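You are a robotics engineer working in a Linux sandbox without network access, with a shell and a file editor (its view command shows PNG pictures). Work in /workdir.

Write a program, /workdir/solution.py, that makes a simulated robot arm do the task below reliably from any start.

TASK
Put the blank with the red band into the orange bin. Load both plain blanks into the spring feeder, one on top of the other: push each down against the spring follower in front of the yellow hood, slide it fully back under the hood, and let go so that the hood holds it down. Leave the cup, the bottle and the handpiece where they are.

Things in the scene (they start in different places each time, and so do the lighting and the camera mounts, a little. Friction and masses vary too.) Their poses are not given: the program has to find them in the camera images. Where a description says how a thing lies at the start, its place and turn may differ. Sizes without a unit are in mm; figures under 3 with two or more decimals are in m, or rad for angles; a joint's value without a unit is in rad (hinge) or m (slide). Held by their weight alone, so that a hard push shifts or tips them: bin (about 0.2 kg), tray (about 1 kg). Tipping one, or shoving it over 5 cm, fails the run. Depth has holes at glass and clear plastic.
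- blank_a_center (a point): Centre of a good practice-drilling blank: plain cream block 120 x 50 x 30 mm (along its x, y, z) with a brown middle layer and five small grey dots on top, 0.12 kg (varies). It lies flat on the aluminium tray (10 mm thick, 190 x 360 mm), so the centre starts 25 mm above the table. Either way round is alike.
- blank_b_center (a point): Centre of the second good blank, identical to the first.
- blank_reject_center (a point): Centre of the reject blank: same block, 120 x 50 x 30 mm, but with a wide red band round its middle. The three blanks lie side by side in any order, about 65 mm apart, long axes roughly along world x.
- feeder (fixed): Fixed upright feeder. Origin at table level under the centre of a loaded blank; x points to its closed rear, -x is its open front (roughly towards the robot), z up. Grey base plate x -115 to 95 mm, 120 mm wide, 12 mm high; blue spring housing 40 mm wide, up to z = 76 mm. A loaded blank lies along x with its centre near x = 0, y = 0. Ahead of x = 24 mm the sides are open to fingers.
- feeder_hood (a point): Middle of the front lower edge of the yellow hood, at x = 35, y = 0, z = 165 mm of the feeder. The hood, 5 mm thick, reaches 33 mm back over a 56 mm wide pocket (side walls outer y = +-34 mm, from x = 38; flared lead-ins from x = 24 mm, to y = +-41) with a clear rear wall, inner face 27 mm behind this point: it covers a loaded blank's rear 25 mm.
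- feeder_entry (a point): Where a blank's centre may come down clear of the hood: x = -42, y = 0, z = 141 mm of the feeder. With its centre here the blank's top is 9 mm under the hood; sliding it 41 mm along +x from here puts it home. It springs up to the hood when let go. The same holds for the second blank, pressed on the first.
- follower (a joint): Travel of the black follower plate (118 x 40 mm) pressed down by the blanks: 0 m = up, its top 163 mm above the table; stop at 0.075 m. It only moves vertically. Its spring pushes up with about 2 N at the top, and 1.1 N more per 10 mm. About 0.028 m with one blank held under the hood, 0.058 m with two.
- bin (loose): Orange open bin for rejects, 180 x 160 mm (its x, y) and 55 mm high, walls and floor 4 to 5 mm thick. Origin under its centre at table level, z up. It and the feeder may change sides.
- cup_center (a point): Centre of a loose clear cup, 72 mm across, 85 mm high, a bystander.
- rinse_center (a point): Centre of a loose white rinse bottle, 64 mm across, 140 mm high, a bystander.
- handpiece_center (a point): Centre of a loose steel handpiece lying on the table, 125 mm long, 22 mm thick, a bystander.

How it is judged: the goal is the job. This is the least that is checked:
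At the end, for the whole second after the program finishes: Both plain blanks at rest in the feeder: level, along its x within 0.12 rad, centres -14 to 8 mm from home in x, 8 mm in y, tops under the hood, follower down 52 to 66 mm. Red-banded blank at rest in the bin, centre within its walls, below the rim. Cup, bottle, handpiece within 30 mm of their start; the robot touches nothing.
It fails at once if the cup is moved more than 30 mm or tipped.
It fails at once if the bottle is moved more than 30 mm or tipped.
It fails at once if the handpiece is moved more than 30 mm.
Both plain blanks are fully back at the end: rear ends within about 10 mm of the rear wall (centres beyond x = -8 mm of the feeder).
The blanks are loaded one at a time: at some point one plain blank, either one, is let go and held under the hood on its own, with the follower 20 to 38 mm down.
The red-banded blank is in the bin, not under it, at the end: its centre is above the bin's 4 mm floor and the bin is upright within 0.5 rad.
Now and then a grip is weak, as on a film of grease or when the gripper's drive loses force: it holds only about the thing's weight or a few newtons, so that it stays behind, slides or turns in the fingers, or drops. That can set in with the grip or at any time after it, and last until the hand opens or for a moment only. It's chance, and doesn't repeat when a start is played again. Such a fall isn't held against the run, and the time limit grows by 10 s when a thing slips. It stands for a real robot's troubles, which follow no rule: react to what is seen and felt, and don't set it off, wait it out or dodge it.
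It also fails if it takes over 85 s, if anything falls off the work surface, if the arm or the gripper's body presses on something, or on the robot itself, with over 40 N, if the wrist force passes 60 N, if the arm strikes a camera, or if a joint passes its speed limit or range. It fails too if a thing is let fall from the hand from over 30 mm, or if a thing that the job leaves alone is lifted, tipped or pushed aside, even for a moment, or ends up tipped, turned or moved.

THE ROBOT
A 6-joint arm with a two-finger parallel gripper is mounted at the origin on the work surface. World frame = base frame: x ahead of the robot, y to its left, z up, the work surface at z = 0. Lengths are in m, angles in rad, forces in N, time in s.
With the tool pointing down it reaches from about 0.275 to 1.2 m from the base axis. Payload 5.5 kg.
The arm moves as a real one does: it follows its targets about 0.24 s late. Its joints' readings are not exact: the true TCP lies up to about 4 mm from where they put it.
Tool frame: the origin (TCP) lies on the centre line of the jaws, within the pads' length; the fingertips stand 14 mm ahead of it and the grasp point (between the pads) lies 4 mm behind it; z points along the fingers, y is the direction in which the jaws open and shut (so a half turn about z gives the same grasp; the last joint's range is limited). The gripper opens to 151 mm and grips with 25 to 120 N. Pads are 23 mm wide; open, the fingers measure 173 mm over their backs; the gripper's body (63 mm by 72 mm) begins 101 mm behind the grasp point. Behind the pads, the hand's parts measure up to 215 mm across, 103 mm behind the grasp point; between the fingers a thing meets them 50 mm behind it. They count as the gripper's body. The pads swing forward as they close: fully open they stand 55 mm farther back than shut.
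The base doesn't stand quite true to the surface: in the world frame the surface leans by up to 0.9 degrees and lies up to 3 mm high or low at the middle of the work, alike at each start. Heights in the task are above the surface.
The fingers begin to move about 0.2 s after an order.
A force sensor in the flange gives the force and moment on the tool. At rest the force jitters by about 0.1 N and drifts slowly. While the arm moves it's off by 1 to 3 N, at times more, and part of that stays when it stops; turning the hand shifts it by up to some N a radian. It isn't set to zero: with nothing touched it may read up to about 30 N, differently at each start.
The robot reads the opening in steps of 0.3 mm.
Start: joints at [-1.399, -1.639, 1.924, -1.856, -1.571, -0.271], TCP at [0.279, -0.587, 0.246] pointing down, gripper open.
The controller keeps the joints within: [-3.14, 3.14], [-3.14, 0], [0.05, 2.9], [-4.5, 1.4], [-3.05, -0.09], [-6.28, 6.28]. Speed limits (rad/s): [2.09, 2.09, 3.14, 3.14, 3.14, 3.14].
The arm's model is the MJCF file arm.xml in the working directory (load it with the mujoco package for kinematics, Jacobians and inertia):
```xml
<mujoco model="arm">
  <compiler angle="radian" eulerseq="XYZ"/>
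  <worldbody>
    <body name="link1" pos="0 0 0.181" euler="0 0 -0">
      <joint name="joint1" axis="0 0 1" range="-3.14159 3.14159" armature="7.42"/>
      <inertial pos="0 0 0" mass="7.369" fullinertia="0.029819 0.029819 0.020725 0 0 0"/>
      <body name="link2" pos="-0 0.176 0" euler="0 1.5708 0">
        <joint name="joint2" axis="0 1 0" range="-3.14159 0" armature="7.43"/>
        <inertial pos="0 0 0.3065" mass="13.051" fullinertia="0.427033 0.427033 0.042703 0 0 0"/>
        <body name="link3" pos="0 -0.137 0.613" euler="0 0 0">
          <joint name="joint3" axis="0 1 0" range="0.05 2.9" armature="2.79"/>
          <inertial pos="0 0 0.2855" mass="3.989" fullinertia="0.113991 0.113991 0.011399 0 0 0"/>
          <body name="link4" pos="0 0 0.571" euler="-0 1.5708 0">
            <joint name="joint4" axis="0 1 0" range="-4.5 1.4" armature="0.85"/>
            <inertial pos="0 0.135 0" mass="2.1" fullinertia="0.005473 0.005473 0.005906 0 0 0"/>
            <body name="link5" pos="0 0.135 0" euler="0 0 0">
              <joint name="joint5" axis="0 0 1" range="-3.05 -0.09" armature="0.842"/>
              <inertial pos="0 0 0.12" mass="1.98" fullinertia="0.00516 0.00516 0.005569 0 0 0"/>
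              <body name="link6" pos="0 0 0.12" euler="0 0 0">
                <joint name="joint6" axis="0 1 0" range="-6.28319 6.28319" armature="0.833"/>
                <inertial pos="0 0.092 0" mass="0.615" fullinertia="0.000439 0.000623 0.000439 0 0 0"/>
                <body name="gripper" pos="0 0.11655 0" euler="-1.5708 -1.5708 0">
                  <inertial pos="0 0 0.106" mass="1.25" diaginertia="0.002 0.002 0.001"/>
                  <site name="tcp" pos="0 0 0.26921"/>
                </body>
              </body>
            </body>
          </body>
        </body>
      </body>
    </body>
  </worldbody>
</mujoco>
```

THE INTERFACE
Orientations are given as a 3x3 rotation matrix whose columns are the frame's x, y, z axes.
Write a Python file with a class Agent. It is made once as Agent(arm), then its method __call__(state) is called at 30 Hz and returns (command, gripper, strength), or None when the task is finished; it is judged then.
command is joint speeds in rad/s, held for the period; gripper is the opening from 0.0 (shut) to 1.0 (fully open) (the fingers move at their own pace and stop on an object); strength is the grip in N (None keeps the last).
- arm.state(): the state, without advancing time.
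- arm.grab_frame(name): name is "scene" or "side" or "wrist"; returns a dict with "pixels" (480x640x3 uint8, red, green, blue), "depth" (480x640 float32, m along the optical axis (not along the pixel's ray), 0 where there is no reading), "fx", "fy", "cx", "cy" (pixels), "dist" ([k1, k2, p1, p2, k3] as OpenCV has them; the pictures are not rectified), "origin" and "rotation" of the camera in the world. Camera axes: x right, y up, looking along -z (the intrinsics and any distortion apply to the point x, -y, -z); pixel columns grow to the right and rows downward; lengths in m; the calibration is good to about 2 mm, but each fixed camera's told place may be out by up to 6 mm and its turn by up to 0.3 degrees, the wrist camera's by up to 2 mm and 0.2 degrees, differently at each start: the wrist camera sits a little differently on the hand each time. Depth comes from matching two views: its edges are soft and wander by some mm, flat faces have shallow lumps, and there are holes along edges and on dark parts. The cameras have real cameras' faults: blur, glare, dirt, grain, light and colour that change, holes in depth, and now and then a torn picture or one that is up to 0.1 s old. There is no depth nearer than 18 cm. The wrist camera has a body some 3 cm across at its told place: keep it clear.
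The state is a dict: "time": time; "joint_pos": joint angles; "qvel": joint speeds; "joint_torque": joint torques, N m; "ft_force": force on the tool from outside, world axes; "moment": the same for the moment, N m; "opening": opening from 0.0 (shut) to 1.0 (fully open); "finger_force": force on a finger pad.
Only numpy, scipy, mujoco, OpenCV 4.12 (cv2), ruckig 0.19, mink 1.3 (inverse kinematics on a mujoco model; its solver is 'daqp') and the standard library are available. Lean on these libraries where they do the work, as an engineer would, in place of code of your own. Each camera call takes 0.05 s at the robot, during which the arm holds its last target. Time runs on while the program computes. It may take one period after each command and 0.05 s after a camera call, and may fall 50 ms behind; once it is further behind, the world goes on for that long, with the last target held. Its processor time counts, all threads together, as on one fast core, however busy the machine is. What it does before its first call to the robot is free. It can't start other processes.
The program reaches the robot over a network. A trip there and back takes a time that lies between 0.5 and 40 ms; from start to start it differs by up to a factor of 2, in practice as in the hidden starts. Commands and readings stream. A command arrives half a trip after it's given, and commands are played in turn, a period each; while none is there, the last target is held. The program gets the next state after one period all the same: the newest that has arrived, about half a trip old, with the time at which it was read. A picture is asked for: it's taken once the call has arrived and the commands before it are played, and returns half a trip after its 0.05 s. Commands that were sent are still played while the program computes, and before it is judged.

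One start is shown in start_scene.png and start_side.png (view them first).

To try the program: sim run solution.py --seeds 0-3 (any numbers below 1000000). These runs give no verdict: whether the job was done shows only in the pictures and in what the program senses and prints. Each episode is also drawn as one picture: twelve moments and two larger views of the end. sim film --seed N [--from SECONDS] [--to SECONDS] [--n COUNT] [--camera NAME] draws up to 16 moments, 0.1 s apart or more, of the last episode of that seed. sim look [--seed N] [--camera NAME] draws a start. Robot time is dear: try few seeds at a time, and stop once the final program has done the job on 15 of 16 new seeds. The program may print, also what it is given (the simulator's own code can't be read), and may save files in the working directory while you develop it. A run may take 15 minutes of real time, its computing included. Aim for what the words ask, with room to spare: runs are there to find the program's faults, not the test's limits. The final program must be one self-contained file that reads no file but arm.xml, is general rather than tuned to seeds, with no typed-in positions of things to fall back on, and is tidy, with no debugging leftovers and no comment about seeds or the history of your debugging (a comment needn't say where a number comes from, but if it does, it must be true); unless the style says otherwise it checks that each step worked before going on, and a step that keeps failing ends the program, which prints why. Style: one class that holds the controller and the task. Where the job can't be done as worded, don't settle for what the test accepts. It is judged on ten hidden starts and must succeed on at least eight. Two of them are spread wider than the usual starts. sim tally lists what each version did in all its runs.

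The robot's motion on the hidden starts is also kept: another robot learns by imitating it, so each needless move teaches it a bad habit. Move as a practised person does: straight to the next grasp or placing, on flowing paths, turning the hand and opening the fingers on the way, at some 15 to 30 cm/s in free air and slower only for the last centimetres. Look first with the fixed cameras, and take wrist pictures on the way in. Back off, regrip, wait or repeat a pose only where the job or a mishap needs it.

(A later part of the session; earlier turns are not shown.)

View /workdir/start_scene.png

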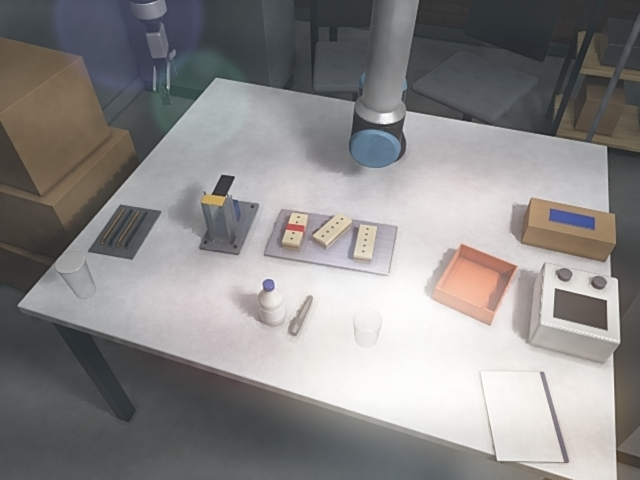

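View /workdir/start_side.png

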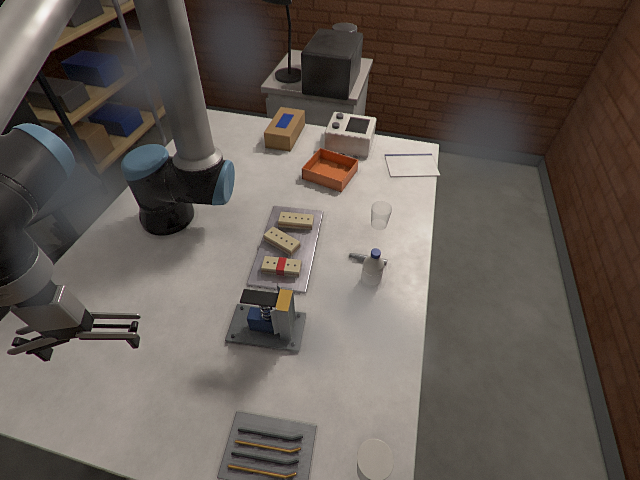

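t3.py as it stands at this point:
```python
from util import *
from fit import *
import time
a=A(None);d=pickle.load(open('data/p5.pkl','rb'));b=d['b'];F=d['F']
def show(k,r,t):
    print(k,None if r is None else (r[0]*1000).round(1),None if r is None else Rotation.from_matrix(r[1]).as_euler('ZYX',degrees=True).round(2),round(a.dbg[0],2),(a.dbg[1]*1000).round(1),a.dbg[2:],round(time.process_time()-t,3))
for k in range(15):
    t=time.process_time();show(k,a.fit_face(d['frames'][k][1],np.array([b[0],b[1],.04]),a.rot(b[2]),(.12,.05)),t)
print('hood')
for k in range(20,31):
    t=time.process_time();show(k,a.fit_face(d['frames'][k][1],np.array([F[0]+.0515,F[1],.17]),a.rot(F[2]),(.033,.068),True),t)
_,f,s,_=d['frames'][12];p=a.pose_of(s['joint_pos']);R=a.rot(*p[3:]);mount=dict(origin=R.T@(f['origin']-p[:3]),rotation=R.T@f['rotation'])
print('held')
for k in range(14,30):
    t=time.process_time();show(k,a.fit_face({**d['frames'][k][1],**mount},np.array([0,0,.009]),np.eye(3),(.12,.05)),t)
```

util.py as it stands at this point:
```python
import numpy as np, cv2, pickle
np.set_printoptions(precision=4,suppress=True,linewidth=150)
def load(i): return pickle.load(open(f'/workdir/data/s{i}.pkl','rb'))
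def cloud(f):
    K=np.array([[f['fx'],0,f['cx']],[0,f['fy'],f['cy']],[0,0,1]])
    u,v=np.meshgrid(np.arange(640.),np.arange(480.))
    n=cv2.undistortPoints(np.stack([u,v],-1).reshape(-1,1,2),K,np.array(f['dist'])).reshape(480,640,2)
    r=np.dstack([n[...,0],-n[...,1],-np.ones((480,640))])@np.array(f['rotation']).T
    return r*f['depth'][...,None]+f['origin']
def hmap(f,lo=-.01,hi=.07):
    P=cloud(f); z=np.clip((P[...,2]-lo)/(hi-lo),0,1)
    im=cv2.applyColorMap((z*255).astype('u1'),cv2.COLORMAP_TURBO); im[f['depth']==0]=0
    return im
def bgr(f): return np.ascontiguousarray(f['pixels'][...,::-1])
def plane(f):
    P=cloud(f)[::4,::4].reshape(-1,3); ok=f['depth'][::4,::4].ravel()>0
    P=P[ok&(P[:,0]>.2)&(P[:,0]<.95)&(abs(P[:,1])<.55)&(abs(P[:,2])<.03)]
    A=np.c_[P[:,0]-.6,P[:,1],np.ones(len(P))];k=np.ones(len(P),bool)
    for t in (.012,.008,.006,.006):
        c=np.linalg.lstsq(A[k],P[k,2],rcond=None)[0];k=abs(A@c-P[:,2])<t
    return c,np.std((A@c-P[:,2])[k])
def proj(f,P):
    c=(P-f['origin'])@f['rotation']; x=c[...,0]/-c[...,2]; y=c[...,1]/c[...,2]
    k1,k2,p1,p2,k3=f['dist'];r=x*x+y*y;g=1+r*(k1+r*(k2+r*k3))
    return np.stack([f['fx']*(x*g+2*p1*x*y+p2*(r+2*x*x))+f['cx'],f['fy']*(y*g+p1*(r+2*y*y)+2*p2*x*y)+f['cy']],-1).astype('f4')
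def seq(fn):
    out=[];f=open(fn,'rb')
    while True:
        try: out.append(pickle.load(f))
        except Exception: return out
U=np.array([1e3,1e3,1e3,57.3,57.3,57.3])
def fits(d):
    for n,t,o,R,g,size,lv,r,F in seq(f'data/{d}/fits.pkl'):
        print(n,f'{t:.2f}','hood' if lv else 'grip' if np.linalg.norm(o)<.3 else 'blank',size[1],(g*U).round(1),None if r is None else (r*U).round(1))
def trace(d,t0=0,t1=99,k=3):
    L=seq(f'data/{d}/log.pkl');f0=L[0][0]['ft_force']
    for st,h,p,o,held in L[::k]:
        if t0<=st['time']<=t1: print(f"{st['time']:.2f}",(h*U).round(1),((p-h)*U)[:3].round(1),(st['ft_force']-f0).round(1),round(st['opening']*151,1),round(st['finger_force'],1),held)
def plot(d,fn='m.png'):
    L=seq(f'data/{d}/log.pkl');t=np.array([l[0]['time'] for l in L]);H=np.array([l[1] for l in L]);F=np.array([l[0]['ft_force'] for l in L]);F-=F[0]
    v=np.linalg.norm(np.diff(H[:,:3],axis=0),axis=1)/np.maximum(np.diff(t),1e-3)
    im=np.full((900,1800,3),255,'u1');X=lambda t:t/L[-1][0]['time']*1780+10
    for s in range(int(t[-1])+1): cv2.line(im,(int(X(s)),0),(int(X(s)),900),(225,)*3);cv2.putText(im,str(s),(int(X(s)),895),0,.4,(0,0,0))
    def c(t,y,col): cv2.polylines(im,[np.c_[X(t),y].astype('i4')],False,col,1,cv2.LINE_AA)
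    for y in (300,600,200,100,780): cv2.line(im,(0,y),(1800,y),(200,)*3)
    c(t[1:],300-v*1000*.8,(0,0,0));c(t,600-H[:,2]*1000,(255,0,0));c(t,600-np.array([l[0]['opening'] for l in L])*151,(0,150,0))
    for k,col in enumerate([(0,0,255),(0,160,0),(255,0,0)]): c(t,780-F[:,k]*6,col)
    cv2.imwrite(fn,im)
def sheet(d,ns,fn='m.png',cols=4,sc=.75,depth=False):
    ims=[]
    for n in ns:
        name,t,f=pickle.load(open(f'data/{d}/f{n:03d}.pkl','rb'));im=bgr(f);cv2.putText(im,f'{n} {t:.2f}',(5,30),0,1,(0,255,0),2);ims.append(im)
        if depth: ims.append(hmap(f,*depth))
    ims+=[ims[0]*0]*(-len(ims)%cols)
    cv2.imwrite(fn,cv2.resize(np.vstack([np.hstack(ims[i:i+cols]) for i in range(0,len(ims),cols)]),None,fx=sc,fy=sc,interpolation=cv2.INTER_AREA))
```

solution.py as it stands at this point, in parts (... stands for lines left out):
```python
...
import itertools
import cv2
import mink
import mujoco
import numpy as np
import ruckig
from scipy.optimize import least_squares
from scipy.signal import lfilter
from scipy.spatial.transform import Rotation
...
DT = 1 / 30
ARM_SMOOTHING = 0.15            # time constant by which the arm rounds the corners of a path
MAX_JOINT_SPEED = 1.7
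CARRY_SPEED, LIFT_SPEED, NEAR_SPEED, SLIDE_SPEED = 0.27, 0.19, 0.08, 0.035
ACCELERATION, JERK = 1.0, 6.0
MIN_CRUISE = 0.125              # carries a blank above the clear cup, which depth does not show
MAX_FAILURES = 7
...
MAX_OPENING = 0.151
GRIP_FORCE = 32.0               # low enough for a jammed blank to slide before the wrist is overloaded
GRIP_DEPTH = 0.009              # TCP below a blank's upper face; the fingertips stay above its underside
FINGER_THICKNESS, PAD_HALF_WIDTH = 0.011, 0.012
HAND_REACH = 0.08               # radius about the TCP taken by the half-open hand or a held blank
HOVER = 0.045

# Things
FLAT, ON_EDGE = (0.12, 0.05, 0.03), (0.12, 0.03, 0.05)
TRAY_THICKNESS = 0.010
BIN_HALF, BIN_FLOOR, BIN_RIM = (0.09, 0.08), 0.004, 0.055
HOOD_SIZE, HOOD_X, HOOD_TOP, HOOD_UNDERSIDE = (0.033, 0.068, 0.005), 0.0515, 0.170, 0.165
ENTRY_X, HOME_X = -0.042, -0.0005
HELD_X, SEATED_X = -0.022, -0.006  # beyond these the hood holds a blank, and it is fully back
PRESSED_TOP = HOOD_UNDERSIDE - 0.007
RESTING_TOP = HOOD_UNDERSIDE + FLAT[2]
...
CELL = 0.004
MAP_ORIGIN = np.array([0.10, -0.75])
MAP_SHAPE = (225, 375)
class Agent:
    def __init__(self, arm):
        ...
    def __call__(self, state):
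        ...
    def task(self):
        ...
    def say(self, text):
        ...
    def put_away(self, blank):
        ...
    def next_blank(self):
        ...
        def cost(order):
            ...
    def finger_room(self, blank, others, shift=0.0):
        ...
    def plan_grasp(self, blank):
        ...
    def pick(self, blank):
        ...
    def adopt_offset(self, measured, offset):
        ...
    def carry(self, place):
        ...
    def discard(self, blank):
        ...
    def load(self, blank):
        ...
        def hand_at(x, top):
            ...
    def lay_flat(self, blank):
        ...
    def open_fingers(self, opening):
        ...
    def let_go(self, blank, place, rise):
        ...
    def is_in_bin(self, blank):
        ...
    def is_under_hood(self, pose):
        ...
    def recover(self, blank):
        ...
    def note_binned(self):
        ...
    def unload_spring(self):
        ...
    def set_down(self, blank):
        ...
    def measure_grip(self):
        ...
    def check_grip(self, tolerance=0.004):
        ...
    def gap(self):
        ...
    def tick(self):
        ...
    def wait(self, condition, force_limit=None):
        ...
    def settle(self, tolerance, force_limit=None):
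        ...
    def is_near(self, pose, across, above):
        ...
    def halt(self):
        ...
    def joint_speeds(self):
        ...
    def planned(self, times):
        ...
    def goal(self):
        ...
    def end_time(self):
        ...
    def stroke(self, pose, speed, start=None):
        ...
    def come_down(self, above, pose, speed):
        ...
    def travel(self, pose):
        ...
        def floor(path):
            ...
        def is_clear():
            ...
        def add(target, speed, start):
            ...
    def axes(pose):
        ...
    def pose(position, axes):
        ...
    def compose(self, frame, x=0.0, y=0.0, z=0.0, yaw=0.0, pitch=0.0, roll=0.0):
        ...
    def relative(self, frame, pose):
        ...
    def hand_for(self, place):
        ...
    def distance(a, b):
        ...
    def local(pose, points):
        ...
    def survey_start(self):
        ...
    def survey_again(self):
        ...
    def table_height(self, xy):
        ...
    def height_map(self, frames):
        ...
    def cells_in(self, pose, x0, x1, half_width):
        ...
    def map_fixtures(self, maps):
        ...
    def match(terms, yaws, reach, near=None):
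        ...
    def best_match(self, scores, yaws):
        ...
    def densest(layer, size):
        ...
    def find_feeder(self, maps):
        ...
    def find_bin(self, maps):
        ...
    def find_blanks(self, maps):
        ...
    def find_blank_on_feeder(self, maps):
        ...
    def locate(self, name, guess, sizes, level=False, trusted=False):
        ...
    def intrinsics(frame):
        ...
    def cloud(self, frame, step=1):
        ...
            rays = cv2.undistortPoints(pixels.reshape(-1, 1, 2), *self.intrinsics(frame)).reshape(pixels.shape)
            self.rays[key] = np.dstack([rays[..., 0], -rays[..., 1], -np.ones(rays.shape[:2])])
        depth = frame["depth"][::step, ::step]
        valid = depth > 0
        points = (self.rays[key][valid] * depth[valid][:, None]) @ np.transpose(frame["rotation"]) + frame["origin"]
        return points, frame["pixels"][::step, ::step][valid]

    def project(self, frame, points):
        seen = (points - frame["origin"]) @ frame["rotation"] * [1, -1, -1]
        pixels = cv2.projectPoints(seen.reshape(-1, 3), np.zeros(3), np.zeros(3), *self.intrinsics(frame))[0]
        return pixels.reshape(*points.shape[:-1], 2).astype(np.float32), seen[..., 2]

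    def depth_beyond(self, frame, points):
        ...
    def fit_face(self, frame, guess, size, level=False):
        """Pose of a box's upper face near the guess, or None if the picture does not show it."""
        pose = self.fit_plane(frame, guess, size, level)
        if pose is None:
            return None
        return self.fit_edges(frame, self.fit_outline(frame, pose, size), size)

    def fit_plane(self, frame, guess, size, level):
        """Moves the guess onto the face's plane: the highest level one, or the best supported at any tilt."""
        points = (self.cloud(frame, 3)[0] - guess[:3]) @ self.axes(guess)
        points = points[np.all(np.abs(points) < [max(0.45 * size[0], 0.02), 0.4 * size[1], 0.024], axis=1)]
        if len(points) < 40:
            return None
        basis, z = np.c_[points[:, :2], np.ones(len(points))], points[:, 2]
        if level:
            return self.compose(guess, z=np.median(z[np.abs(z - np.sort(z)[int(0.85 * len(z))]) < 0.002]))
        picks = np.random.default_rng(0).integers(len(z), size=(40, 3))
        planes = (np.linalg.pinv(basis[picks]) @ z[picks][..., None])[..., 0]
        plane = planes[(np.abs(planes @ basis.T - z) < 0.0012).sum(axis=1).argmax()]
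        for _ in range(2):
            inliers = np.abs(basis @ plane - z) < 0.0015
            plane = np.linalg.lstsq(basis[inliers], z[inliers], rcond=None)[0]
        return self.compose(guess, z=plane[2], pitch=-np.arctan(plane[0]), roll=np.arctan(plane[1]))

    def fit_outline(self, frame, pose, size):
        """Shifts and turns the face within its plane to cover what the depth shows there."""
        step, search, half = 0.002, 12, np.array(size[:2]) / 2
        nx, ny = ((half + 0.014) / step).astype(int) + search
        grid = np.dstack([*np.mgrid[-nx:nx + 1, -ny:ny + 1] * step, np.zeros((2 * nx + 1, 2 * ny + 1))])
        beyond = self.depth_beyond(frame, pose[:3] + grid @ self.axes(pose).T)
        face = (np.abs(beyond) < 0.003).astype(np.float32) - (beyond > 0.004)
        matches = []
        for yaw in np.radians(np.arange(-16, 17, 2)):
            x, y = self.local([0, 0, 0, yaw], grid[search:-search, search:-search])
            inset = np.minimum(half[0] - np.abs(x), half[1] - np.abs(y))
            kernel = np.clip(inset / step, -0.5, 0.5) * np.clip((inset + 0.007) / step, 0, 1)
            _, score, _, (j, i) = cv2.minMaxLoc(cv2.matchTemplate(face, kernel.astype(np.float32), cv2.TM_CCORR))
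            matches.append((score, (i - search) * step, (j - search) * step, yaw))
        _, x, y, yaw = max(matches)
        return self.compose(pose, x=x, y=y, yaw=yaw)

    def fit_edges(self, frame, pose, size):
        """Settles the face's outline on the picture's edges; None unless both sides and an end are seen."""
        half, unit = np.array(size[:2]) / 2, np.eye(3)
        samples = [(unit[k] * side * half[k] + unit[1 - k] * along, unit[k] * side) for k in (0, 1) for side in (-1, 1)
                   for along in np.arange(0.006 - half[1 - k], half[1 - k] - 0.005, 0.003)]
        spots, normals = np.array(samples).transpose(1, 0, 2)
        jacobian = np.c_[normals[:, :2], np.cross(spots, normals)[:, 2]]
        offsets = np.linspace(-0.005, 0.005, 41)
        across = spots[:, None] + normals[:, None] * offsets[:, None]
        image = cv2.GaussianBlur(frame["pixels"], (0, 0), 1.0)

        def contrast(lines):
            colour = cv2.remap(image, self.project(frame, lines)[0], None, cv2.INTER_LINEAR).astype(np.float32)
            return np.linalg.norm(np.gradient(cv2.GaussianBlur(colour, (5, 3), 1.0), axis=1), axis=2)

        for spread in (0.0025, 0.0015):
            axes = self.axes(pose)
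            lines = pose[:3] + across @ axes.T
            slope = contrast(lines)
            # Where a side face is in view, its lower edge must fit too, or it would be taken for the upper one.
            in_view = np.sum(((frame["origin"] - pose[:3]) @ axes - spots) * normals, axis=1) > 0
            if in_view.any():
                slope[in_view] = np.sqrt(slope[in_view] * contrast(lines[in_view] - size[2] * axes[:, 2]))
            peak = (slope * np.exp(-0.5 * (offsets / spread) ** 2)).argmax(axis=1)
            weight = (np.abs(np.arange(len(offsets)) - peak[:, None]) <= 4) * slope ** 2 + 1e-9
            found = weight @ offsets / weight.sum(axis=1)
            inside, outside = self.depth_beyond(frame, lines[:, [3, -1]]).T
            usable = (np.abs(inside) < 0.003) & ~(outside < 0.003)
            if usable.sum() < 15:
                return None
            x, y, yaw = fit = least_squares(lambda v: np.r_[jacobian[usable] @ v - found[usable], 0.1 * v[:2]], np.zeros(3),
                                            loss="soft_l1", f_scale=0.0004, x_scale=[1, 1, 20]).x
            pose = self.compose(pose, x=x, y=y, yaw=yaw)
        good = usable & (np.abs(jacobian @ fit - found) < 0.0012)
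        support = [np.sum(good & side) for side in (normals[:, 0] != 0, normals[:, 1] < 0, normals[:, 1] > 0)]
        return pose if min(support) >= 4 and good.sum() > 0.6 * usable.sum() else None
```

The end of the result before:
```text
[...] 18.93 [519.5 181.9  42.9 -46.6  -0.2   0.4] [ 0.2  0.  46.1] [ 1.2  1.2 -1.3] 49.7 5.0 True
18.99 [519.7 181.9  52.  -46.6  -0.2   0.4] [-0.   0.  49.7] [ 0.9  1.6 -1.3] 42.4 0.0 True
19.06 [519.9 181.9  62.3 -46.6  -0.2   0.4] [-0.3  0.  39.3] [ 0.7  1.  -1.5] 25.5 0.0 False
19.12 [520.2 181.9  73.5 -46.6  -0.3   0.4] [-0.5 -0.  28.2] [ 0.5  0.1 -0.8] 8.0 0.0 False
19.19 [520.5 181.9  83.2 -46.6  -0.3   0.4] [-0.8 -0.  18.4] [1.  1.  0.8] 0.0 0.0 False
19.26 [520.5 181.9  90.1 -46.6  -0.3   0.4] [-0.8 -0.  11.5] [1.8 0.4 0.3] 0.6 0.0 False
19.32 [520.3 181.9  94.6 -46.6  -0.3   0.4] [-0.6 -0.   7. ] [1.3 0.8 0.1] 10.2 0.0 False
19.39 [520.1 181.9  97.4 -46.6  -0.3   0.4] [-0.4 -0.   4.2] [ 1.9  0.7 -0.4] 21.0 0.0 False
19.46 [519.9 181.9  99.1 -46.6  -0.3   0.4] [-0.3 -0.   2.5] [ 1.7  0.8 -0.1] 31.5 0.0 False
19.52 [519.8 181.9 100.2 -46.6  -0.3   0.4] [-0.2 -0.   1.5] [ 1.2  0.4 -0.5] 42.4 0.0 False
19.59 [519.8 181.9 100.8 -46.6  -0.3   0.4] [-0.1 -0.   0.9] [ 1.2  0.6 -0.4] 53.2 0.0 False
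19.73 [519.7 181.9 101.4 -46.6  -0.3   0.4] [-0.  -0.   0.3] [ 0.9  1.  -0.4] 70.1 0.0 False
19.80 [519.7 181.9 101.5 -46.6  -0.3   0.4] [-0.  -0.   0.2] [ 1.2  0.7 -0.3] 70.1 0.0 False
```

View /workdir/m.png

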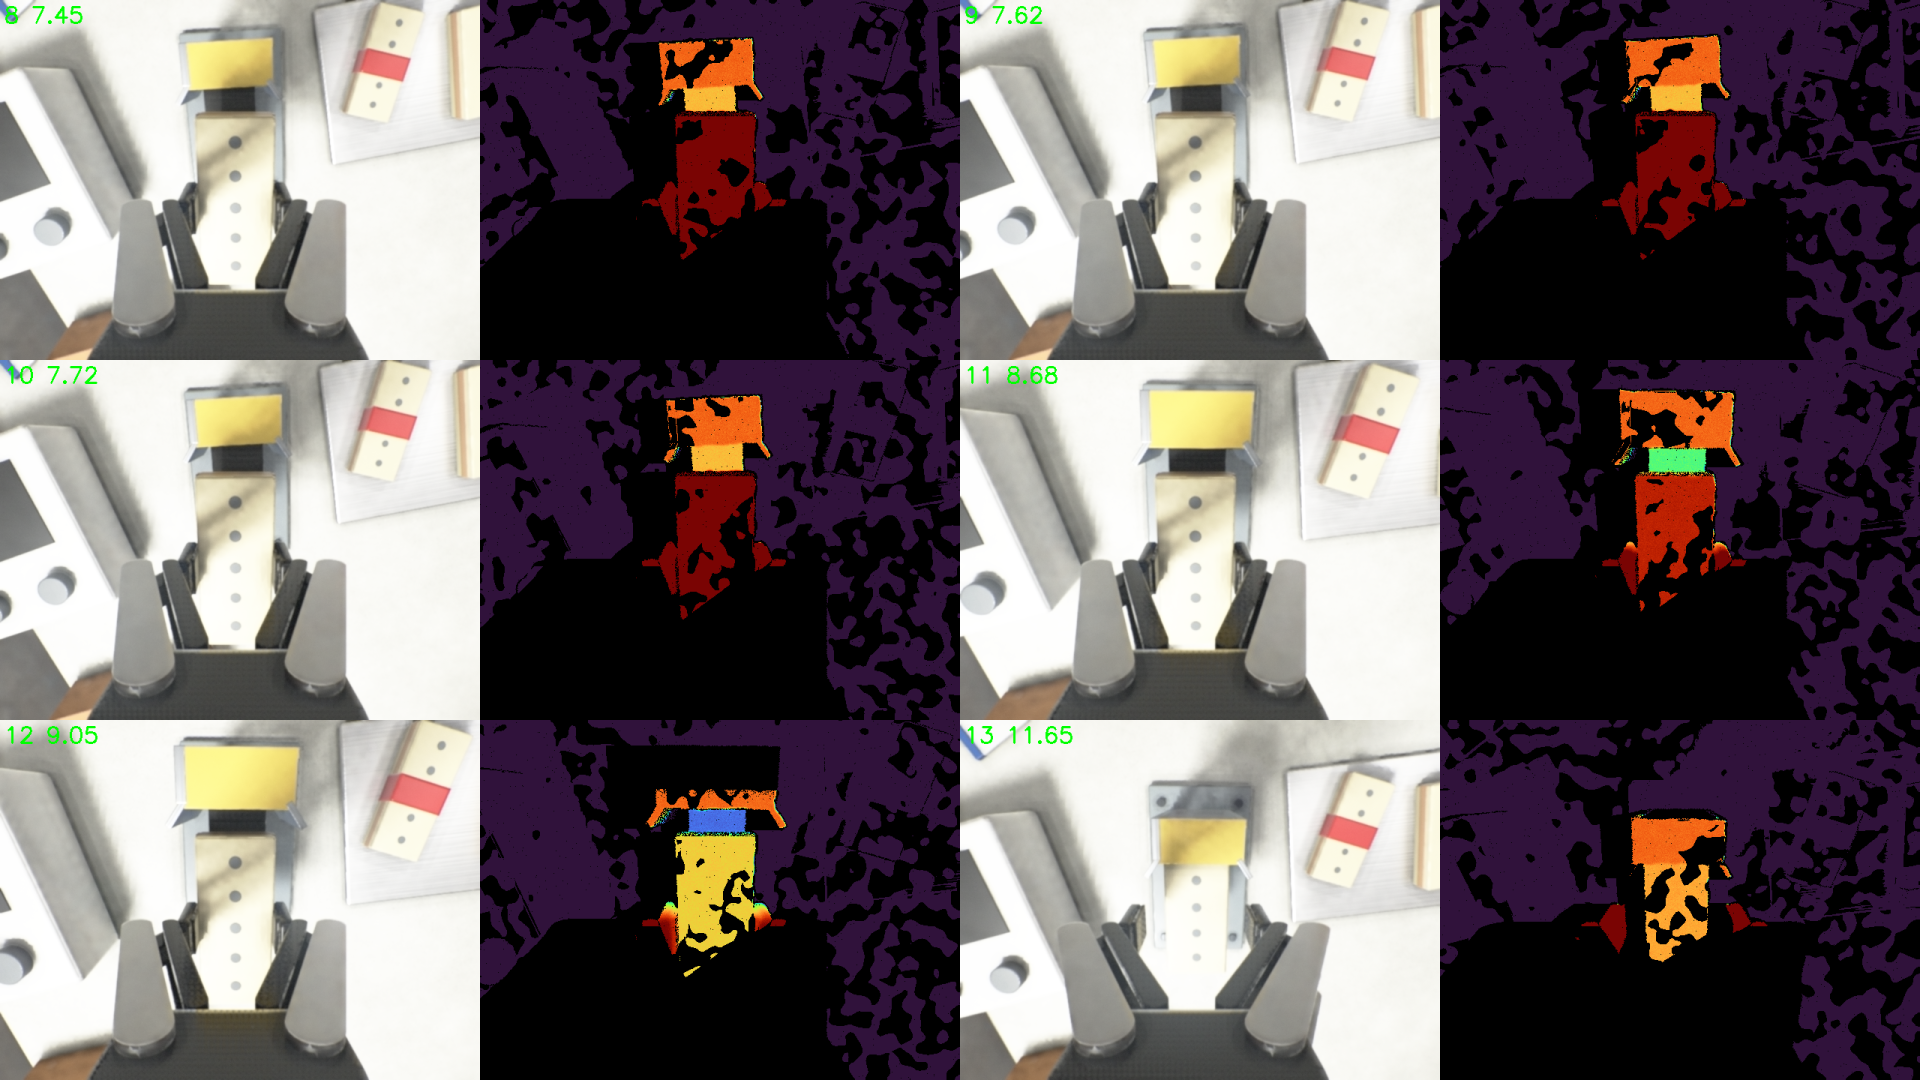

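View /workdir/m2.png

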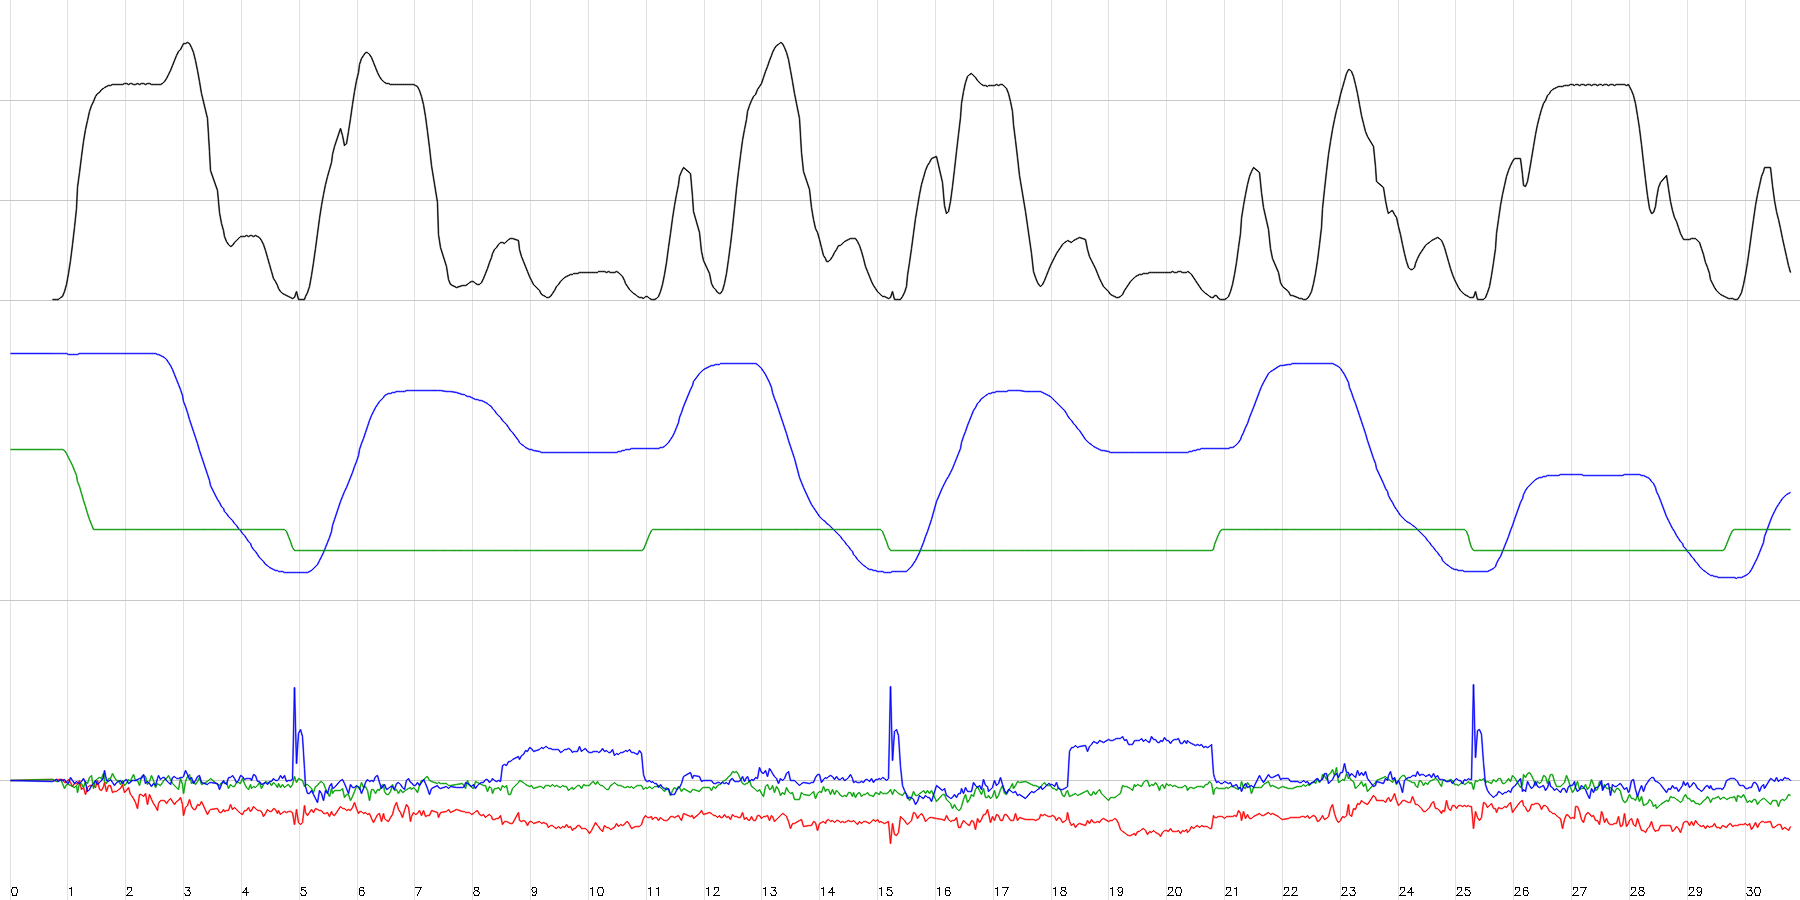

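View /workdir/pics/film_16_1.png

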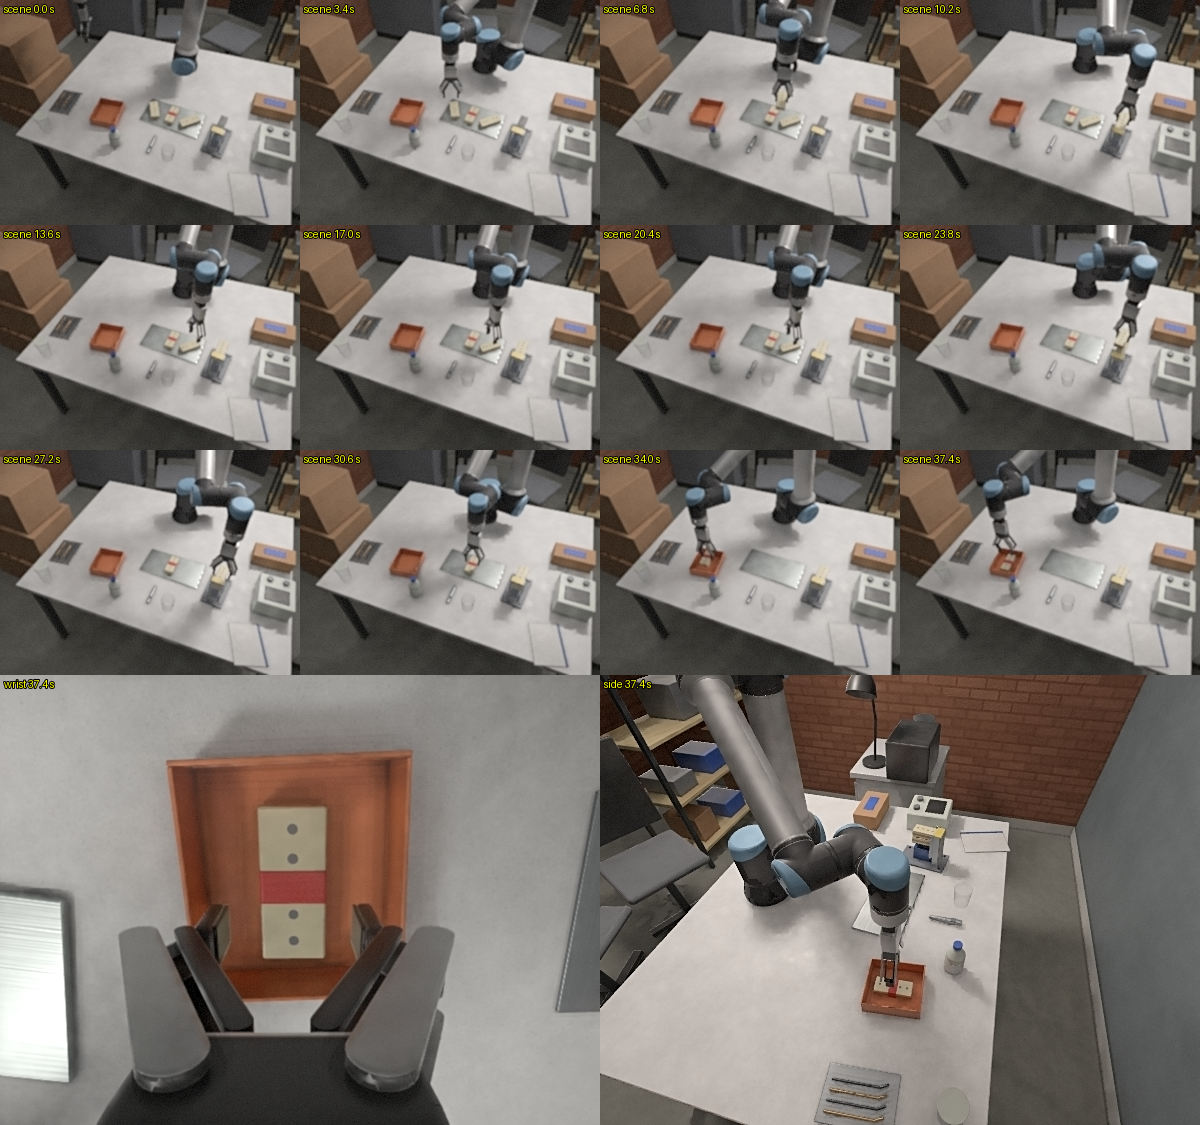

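```bash
cd /workdir; python - <<'E'
from util import *
from solution import *
a=Agent(None)
d=pickle.load(open('data/p5.pkl','rb'));b=d['b']
for k in (4,5,6):
    f=d['frames'][k][1];p=a.fit_face(f,np.array([b[0],b[1],.04,b[2],0,0]),FLAT)
    g=np.dstack([*np.mgrid[-240:241,-40:41]*.00025,np.zeros((481,81))])
    im=cv2.remap(f['pixels'][...,0].copy(),a.project(f,p[:3]+g@a.axes(p).T)[0],None,1)
    m=(im<.78*cv2.medianBlur(im,61)).astype('u1');n,l,s,c=cv2.connectedComponentsWithStats(m)
    print([(round((c[i][1]-240)/4,1),round((c[i][0]-40)/4,1),round(np.sqrt(s[i][4]/np.pi)/4,1)) for i in range(1,n) if s[i][4]>100])
E
python - <<'E'
s=open('/workdir/solution.py').read()
i=s.index('    def fit_outline(')
s=s[:i]+'''    def fit_outline(self, frame, pose, size):
        """Shifts and turns the face within its plane to cover what the depth shows there, and any dots."""
        step, search, half = 0.002, 12, np.array(size[:2]) / 2
        nx, ny = ((half + 0.014) / step).astype(int) + search
        grid = np.dstack([*np.mgrid[-nx:nx + 1, -ny:ny + 1] * step, np.zeros((2 * nx + 1, 2 * ny + 1))])
        colour, beyond = self.sample(frame, pose, grid)
        rim = cv2.erode(colour[..., 0], cv2.circle(np.zeros((7, 7), np.uint8), (3, 3), 3, 1)) + 1
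        layers = np.dstack([(np.abs(beyond) < 0.003) * 1.0 - (beyond > 0.004),
                            np.clip((1 - colour[..., 0] / rim) / 0.12, 0, 1)]).astype(np.float32)
        drift = np.hypot(*np.mgrid[-search:search + 1, -search:search + 1])
        matches = []
        for yaw in np.radians(np.arange(-16, 17, 2)):
            x, y = self.local([0, 0, 0, yaw], grid[search:-search, search:-search])
            inset = np.minimum(half[0] - np.abs(x), half[1] - np.abs(y))
            outline = np.clip(inset / step, -0.5, 0.5) * np.clip((inset + 0.007) / step, 0, 1)
            dots = (np.hypot(x - DOT_PITCH * np.round(x / DOT_PITCH), y) < DOT_RADIUS) * np.where(inset > 0.01, 4, -4)
            kernel = np.dstack([outline, dots * (size == FLAT)]).astype(np.float32)
            _, score, _, (j, i) = cv2.minMaxLoc(cv2.matchTemplate(layers, kernel, cv2.TM_CCORR) - 1.5 * drift)
            matches.append((score, (i - search) * step, (j - search) * step, yaw))
        _, x, y, yaw = max(matches)
        return self.compose(pose, x=x, y=y, yaw=yaw)

    def fit_details(self, frame, pose, size):
        """Settles the face on the picture's edges and dots; None unless these fix its place."""
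        for spread in (0.0025, 0.0015):
            edges = self.find_edges(frame, pose, size, spread)
            dots = self.find_dots(frame, pose) if size == FLAT else np.empty((0, 7))
            marks = np.vstack([edges, np.repeat(dots, 6, axis=0)])
            if len(marks) < 15:
                return None
            spots, normals, found = marks[:, :3], marks[:, 3:6], marks[:, 6]
            jacobian = np.c_[normals[:, :2], np.cross(spots, normals)[:, 2]]
            x, y, yaw = fit = least_squares(lambda v: np.r_[jacobian @ v - found, 0.1 * v[:2]], np.zeros(3),
                                            loss="soft_l1", f_scale=0.0004, x_scale=[1, 1, 20]).x
            pose = self.compose(pose, x=x, y=y, yaw=yaw)
        good = np.abs(jacobian @ fit - found) < 0.0012
        on_edges, on_dots = normals[:len(edges)][good[:len(edges)]], good[len(edges):].reshape(-1, 12).all(axis=1)
        outlined = min(np.sum(on_edges[:, 0] != 0), np.sum(on_edges[:, 1] < 0), np.sum(on_edges[:, 1] > 0)) >= 4
        return pose if (outlined or on_dots.sum() >= 3) and good.mean() > 0.65 else None

    def find_edges(self, frame, pose, size, spread):
        """Rows of a point on the face's outline, its outward normal and the offset at which the edge is seen."""
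        half, unit = np.array(size[:2]) / 2, np.eye(3)
        samples = [(unit[k] * side * half[k] + unit[1 - k] * along, unit[k] * side) for k in (0, 1) for side in (-1, 1)
                   for along in np.arange(0.005 - half[1 - k], half[1 - k] - 0.004, 0.003)]
        spots, normals = np.array(samples).transpose(1, 0, 2)
        offsets = np.linspace(-0.005, 0.005, 41)
        lines = spots[:, None] + normals[:, None] * offsets[:, None]

        def contrast(colours):
            return np.linalg.norm(np.gradient(cv2.GaussianBlur(colours, (5, 3), 1.0), axis=1), axis=2)

        colour, beyond = self.sample(frame, pose, lines)
        slope = contrast(colour)
        # Where a side face is in view, its lower edge must fit too, or it would be taken for the upper one.
        in_view = np.sum(((frame["origin"] - pose[:3]) @ self.axes(pose) - spots) * normals, axis=1) > 0
        if in_view.any():
            lower, _ = self.sample(frame, pose, lines[in_view] - size[2] * unit[2])
            slope[in_view] = np.sqrt(slope[in_view] * contrast(lower))
        peak = (slope * np.exp(-0.5 * (offsets / spread) ** 2)).argmax(axis=1)
        weight = (np.abs(np.arange(len(offsets)) - peak[:, None]) <= 4) * slope ** 2 + 1e-9
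        distinct = slope[np.arange(len(peak)), peak] > 2 * np.percentile(slope, 25, axis=1) + 0.2
        inside, outside, brightness = beyond[:, 3], beyond[:, -1], colour[:, 3, 0]
        on_face = np.abs(inside) < 0.003
        if on_face.any():
            on_face |= np.isnan(inside) & (brightness > 0.8 * np.median(brightness[on_face]))
        return np.c_[spots, normals, weight @ offsets / weight.sum(axis=1)][distinct & on_face & ~(outside < 0.003)]

    def find_dots(self, frame, pose):
        """Two rows like those of find_edges for each of the blank's dots that is seen."""
        patch = np.dstack([*np.mgrid[-14:15, -14:15] * 0.0005, np.zeros((29, 29))])
        radius = np.linalg.norm(patch, axis=2)
        rows = []
        for k in range(-2, 3):
            spot = np.array([k * DOT_PITCH, 0, 0])
            red = self.sample(frame, pose, spot + patch)[0][..., 0]
            rim, core = np.percentile(red[np.abs(radius - 0.0063) < 0.0005], 15), red[radius < DOT_RADIUS].mean()
            if core < 0.93 * rim:
                weight = np.clip((rim + core) / 2 - red, 0, (rim - core) / 4) * (radius < 0.0063)
                centre = np.average(patch.reshape(-1, 3), axis=0, weights=weight.ravel())
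                rows += [[*spot, 1, 0, 0, centre[0]], [*spot, 0, 1, 0, centre[1]]]
        return np.reshape(rows, (-1, 7))
'''
i=s.index('    def project(');j=s.index('    def fit_plane(')
s=s[:i]+'''    def sample(self, frame, pose, points):
        """Colour at a grid of the pose's points, and how far behind them a surface is seen (NaN without depth)."""
        seen = (pose[:3] + points @ self.axes(pose).T - frame["origin"]) @ frame["rotation"] * [1, -1, -1]
        pixels = cv2.projectPoints(seen.reshape(-1, 3), np.zeros(3), np.zeros(3), *self.intrinsics(frame))[0]
        pixels = pixels.reshape(*points.shape[:2], 2).astype(np.float32)
        colour = cv2.remap(frame["pixels"], pixels, None, cv2.INTER_LINEAR, borderMode=cv2.BORDER_REPLICATE)
        depth = cv2.remap(frame["depth"], pixels, None, cv2.INTER_NEAREST)
        return colour.astype(np.float32), np.where(depth > 0, depth - seen[..., 2], np.nan)

    def fit_face(self, frame, guess, size, level=False):
        """Pose of a box's upper face near the guess, or None if the picture does not show it."""
        frame = {**frame, "pixels": cv2.GaussianBlur(frame["pixels"], (0, 0), 1.0)}
        pose = self.fit_plane(frame, guess, size, level)
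        if pose is None:
            return None
        return self.fit_details(frame, self.fit_outline(frame, pose, size), size)

'''+s[j:]
s=s.replace("TRAY_THICKNESS = 0.010","DOT_PITCH, DOT_RADIUS = 0.020, 0.0035\nTRAY_THICKNESS = 0.010")
open('/workdir/solution.py','w').write(s)
E
cat > refit.py <<'E'
from util import *
from solution import *
import sys,time
a=Agent(None);T=[]
for d in sys.argv[1:]:
  print(d)
  for n,t,o,R,g,size,lv,r,F in seq(f'data/{d}/fits.pkl'):
    f={**pickle.load(open(f'data/{d}/f{n:03d}.pkl','rb'))[2],'origin':o,'rotation':R}
    t0=time.process_time();q=a.fit_face(f,g,size,lv);T.append(time.process_time()-t0)
    s=lambda r:'None' if r is None else str(((r if np.linalg.norm(o)<.3 else a.relative(g,r))*U).round(1))
    print(n,f'{t:.2f}','hood' if lv else 'grip' if np.linalg.norm(o)<.3 else 'blank',size[1],s(r),'->',s(q))
print(np.mean(T),np.max(T))
E
OMP_NUM_THREADS=1 python refit.py r8220839603 r8220839729
```

```text
[(np.float64(-44.2), np.float64(-0.5), np.float64(3.7)), (np.float64(-22.1), np.float64(-0.5), np.float64(3.6)), (np.float64(-0.1), np.float64(-0.3), np.float64(3.7)), (np.float64(22.0), np.float64(-0.2), np.float64(3.8)), (np.float64(44.0), np.float64(-0.1), np.float64(3.7))]
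[(np.float64(-44.3), np.float64(-0.4), np.float64(3.8)), (np.float64(-22.2), np.float64(-0.3), np.float64(3.7)), (np.float64(-0.1), np.float64(-0.3), np.float64(3.7)), (np.float64(22.0), np.float64(-0.2), np.float64(3.8)), (np.float64(44.0), np.float64(-0.1), np.float64(3.7))]
[(np.float64(-43.9), np.float64(0.0), np.float64(3.9)), (np.float64(-21.8), np.float64(0.0), np.float64(3.7)), (np.float64(0.2), np.float64(0.0), np.float64(3.8)), (np.float64(22.3), np.float64(0.1), np.float64(3.8)), (np.float64(44.4), np.float64(0.1), np.float64(3.6))]
r8220839603
4 3.31 blank 0.05 [-1.4  3.  -3.7  0.8 -0.1 -0.3] -> [-0.5  2.6 -3.7  1.7 -0.1 -0.3]
5 3.48 blank 0.05 [ 1.   2.9 -3.7  1.3 -0.2  0.3] -> [ 0.3  2.5 -3.7  1.8 -0.2  0.3]
6 5.62 grip 0.05 [-1.   0.5  8.6 -0.7  0.  -0.2] -> None
7 7.28 hood 0.068 None -> [-1.1  0.3 -1.2  3.4  0.   0. ]
8 7.45 hood 0.068 [-0.6  0.1 -1.2  3.4  0.   0. ] -> [-0.7  0.1 -1.2  3.2  0.   0. ]
9 7.62 hood 0.068 [-0.5  0.3 -1.1  3.4  0.   0. ] -> [-0.5  0.3 -1.1  3.3  0.   0. ]
10 7.72 grip 0.05 [-1.2  0.4  8.6 -0.3  0.1 -0.4] -> [-0.5 -0.   8.6  0.7  0.1 -0.4]
11 8.68 grip 0.05 [-0.8  0.3  8.6 -0.8 -0.3 -0.3] -> [-1.   0.   8.6 -0.2 -0.3 -0.3]
12 9.05 grip 0.05 [-0.8  0.1  8.6 -0.4 -0.3 -0.1] -> [-1.   0.1  8.6 -0.3 -0.3 -0.1]
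13 11.65 blank 0.05 [14.   0.2 -0.1  0.8 -0.3  0.4] -> [18.6  0.2 -0.1  0.6 -0.3  0.4]
14 11.82 blank 0.05 None -> [ 1.1 -0.  -0.3  0.6 -0.4 -0.3]
15 11.99 blank 0.05 [14.1  0.2 -0.2  0.6 -0.3  0.5] -> [ 0.5 -0.  -0.2  0.4 -0.3  0.5]
16 13.56 blank 0.05 [-1.3 -2.2 -0.3  1.8  0.1 -0.4] -> [-1.  -2.2 -0.3  1.2  0.1 -0.4]
17 13.72 blank 0.05 [-1.4 -2.  -0.3  2.4 -0.4  0.2] -> [ 0.9 -2.4 -0.3  2.8 -0.4  0.2]
18 15.93 grip 0.05 None -> [ 0.3  0.2  8.6 -1.   0.3 -0.2]
19 16.02 grip 0.05 [-1.6 -0.   8.6  0.   0.3 -0.3] -> [-0.7 -0.1  8.6 -0.4  0.3 -0.3]
20 17.46 hood 0.068 [-0.6  0.1 -0.1 -0.1  0.   0. ] -> [-0.6  0.2 -0.1  0.   0.   0. ]
21 17.56 grip 0.05 [ 0.6  0.9  8.6 -3.5  0.2 -0.1] -> [-0.9 -0.1  8.6 -0.8  0.2 -0.1]
22 18.49 grip 0.05 [-0.2  1.   8.6 -1.8 -0.   0. ] -> [-0.6  0.7  8.6 -1.7 -0.   0. ]
23 18.90 grip 0.05 [-0.   0.9  8.6 -1.6 -0.1  0.1] -> [ 0.3  0.2  8.5 -0.9 -0.1  0.1]
24 21.50 blank 0.05 None -> [18.9 -0.3  0.1  1.5 -0.5 -0.1]
25 21.67 blank 0.05 [13.5 -0.1  0.   1.3 -0.4  0.2] -> [ 0.3 -0.7 -0.1  1.3 -0.4  0.2]
26 21.83 blank 0.05 None -> [-0.2 -0.7 -0.1  1.6 -0.3  0.2]
27 22.00 blank 0.05 None -> [-0.4 -0.7 -0.1  1.2 -0.3  0.1]
28 22.17 blank 0.05 [12.9 -0.3 -0.   1.4 -0.1  0.3] -> None
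29 23.47 blank 0.05 [-2.4 -3.8 -0.6  6.7 -0.2  0.5] -> [-0.4 -3.4 -0.6  6.3 -0.2  0.5]
30 23.63 blank 0.05 [-3.4 -4.  -0.6  6.7 -0.1  0. ] -> [-0.6 -3.4 -0.6  6.2 -0.1  0. ]
31 26.01 grip 0.05 [ 0.8  0.6  8.8 -1.6  0.4 -0.1] -> [ 0.2 -0.4  8.8  0.1  0.4 -0.1]
32 28.54 grip 0.05 [0.3 0.4 8.6 0.  0.2 0.1] -> [ 1.1  0.3  8.6 -0.3  0.2  0.1]
33 30.34 blank 0.05 [-0.4  0.1  1.  -0.9  0.1  0.1] -> [ 0.7 -0.1  1.  -0.7  0.1  0.1]
r8220839729
4 3.36 blank 0.05 [-0.3  5.7  4.6  3.9 -0.1  0.1] -> [-0.3  5.3  4.6  3.7 -0.1  0.1]
5 3.53 blank 0.05 None -> [ 2.1  5.7  4.6  3.  -0.1  0.3]
5 3.65 blank 0.03 None -> None
6 3.75 blank 0.05 [-0.4  4.6  4.7  4.  -0.  -0.1] -> [ 0.4  4.7  4.7  3.6 -0.  -0.1]
7 6.03 grip 0.05 [-0.2  3.2  8.5 -1.5  0.1  0. ] -> [0.5 1.9 8.5 0.6 0.1 0. ]
8 7.70 hood 0.068 [-2.7  1.1 -0.6  5.9  0.   0. ] -> [-2.7  1.1 -0.6  6.   0.   0. ]
9 7.88 hood 0.068 [-2.3  0.8 -0.5  5.9  0.   0. ] -> [-2.3  0.9 -0.5  6.   0.   0. ]
10 7.99 grip 0.05 [ 0.2  2.9  8.4 -1.5 -0.   0.1] -> [ 0.8  2.2  8.4 -0.8 -0.   0.1]
11 9.13 grip 0.05 [ 0.3  3.   8.5 -1.7 -0.2  0. ] -> [ 0.8  2.2  8.5 -0.7 -0.2  0. ]
12 9.51 grip 0.05 [ 0.2  2.9  8.4 -1.6 -0.3  0.2] -> [ 0.8  2.3  8.4 -1.  -0.3  0.2]
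13 12.16 blank 0.05 [14.2 -0.8 -0.1  2.7 -0.5  0.2] -> [ 0.9 -1.3 -0.2  1.6 -0.5  0.2]
14 12.34 blank 0.05 [13.1 -0.9 -0.1  2.2 -0.3  0.2] -> [ 0.9 -1.4 -0.2  1.7 -0.3  0.2]
15 13.55 blank 0.05 [ 2.1  0.1 -0.2  2.1 -0.3  0.2] -> [ 2.8  0.2 -0.2  2.1 -0.3  0.2]
16 13.72 blank 0.05 [ 2.1  0.  -0.2  1.6 -0.3  0.2] -> [ 2.6 -0.1 -0.2  2.1 -0.3  0.2]
17 16.38 blank 0.05 [-0.7  1.4  0.  -0.4  0.  -0.2] -> [ 0.4  1.4  0.  -0.3  0.  -0.2]
18 16.56 blank 0.05 [-0.6  1.4  0.1 -0.4 -0.  -0.1] -> [ 0.5  1.4  0.1 -0.3 -0.  -0.1]
19 16.67 blank 0.05 [-0.2 -0.1  0.   0.2 -0.   0. ] -> [ 0.8  0.   0.   0.1 -0.   0. ]
20 16.84 blank 0.05 [-0.1 -0.2  0.   0.2  0.   0.2] -> [0.8 0.  0.  0.2 0.  0.2]
21 19.62 blank 0.05 [-0.3  1.4 -0.  -0.5 -0.1 -0.1] -> [ 0.5  1.5 -0.  -0.3 -0.1 -0.1]
22 19.80 blank 0.05 [-0.3  1.5 -0.  -0.5 -0.   0.1] -> [ 0.6  1.5 -0.  -0.4 -0.   0.1]
23 19.91 blank 0.05 [-0.1 -0.1 -0.   0.3 -0.1 -0.3] -> [ 0.9  0.  -0.   0.3 -0.1 -0.3]
24 20.08 blank 0.05 [-0.1 -0.1  0.   0.3 -0.   0. ] -> [ 0.9 -0.   0.   0.3 -0.   0. ]
25 22.40 grip 0.05 [ 0.7  1.6  8.4 -0.6  0.1 -0.4] -> [ 1.   1.6  8.4 -0.4  0.1 -0.4]
26 23.74 hood 0.068 [-0.5  0.4 -0.2  0.2  0.   0. ] -> [-0.5  0.4 -0.2  0.2  0.   0. ]
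27 23.85 grip 0.05 [ 0.3  1.9  8.4  0.   0.1 -0.5] -> [ 1.5  1.8  8.4  0.1  0.1 -0.5]
28 24.69 grip 0.05 [-0.5  1.8  8.3  0.6 -0.2 -0.5] -> [ 1.3  1.7  8.3  0.2 -0.2 -0.5]
29 25.11 grip 0.05 [-0.5  1.8  8.4  0.4 -0.1 -0.5] -> [ 0.7  1.7  8.4  0.2 -0.1 -0.5]
30 27.78 blank 0.05 [15.1  0.   0.1  0.8 -0.4  0.1] -> [ 1.5  0.   0.  -0.4 -0.4  0.1]
31 27.96 blank 0.05 [13.8 -0.   0.1  0.5 -0.2 -0.2] -> [ 1.5  0.   0.1 -0.3 -0.2 -0.2]
32 29.57 blank 0.05 [ 3.2 -0.8  0.1  1.2 -0.1 -0. ] -> [ 4.4  0.   0.1  0.  -0.1  0. ]
33 29.76 blank 0.05 [ 2.9 -1.5  0.   3.7 -0.2 -0. ] -> [ 3.4 -1.6  0.   3.5 -0.2 -0. ]
34 32.03 grip 0.05 [ 0.8  1.5  8.7  0.6  0.4 -0.2] -> [ 1.9  1.4  8.6  0.8  0.4 -0.2]
35 33.81 grip 0.05 [1.  1.8 8.6 0.5 0.4 0. ] -> [2.  1.7 8.6 0.5 0.4 0. ]
36 35.69 blank 0.05 [-1.9  0.   0.1  0.1  0.   0. ] -> [-0.4  0.1  0.1 -0.2  0.   0. ]
0.03575448778124998 0.05493645199999997
```

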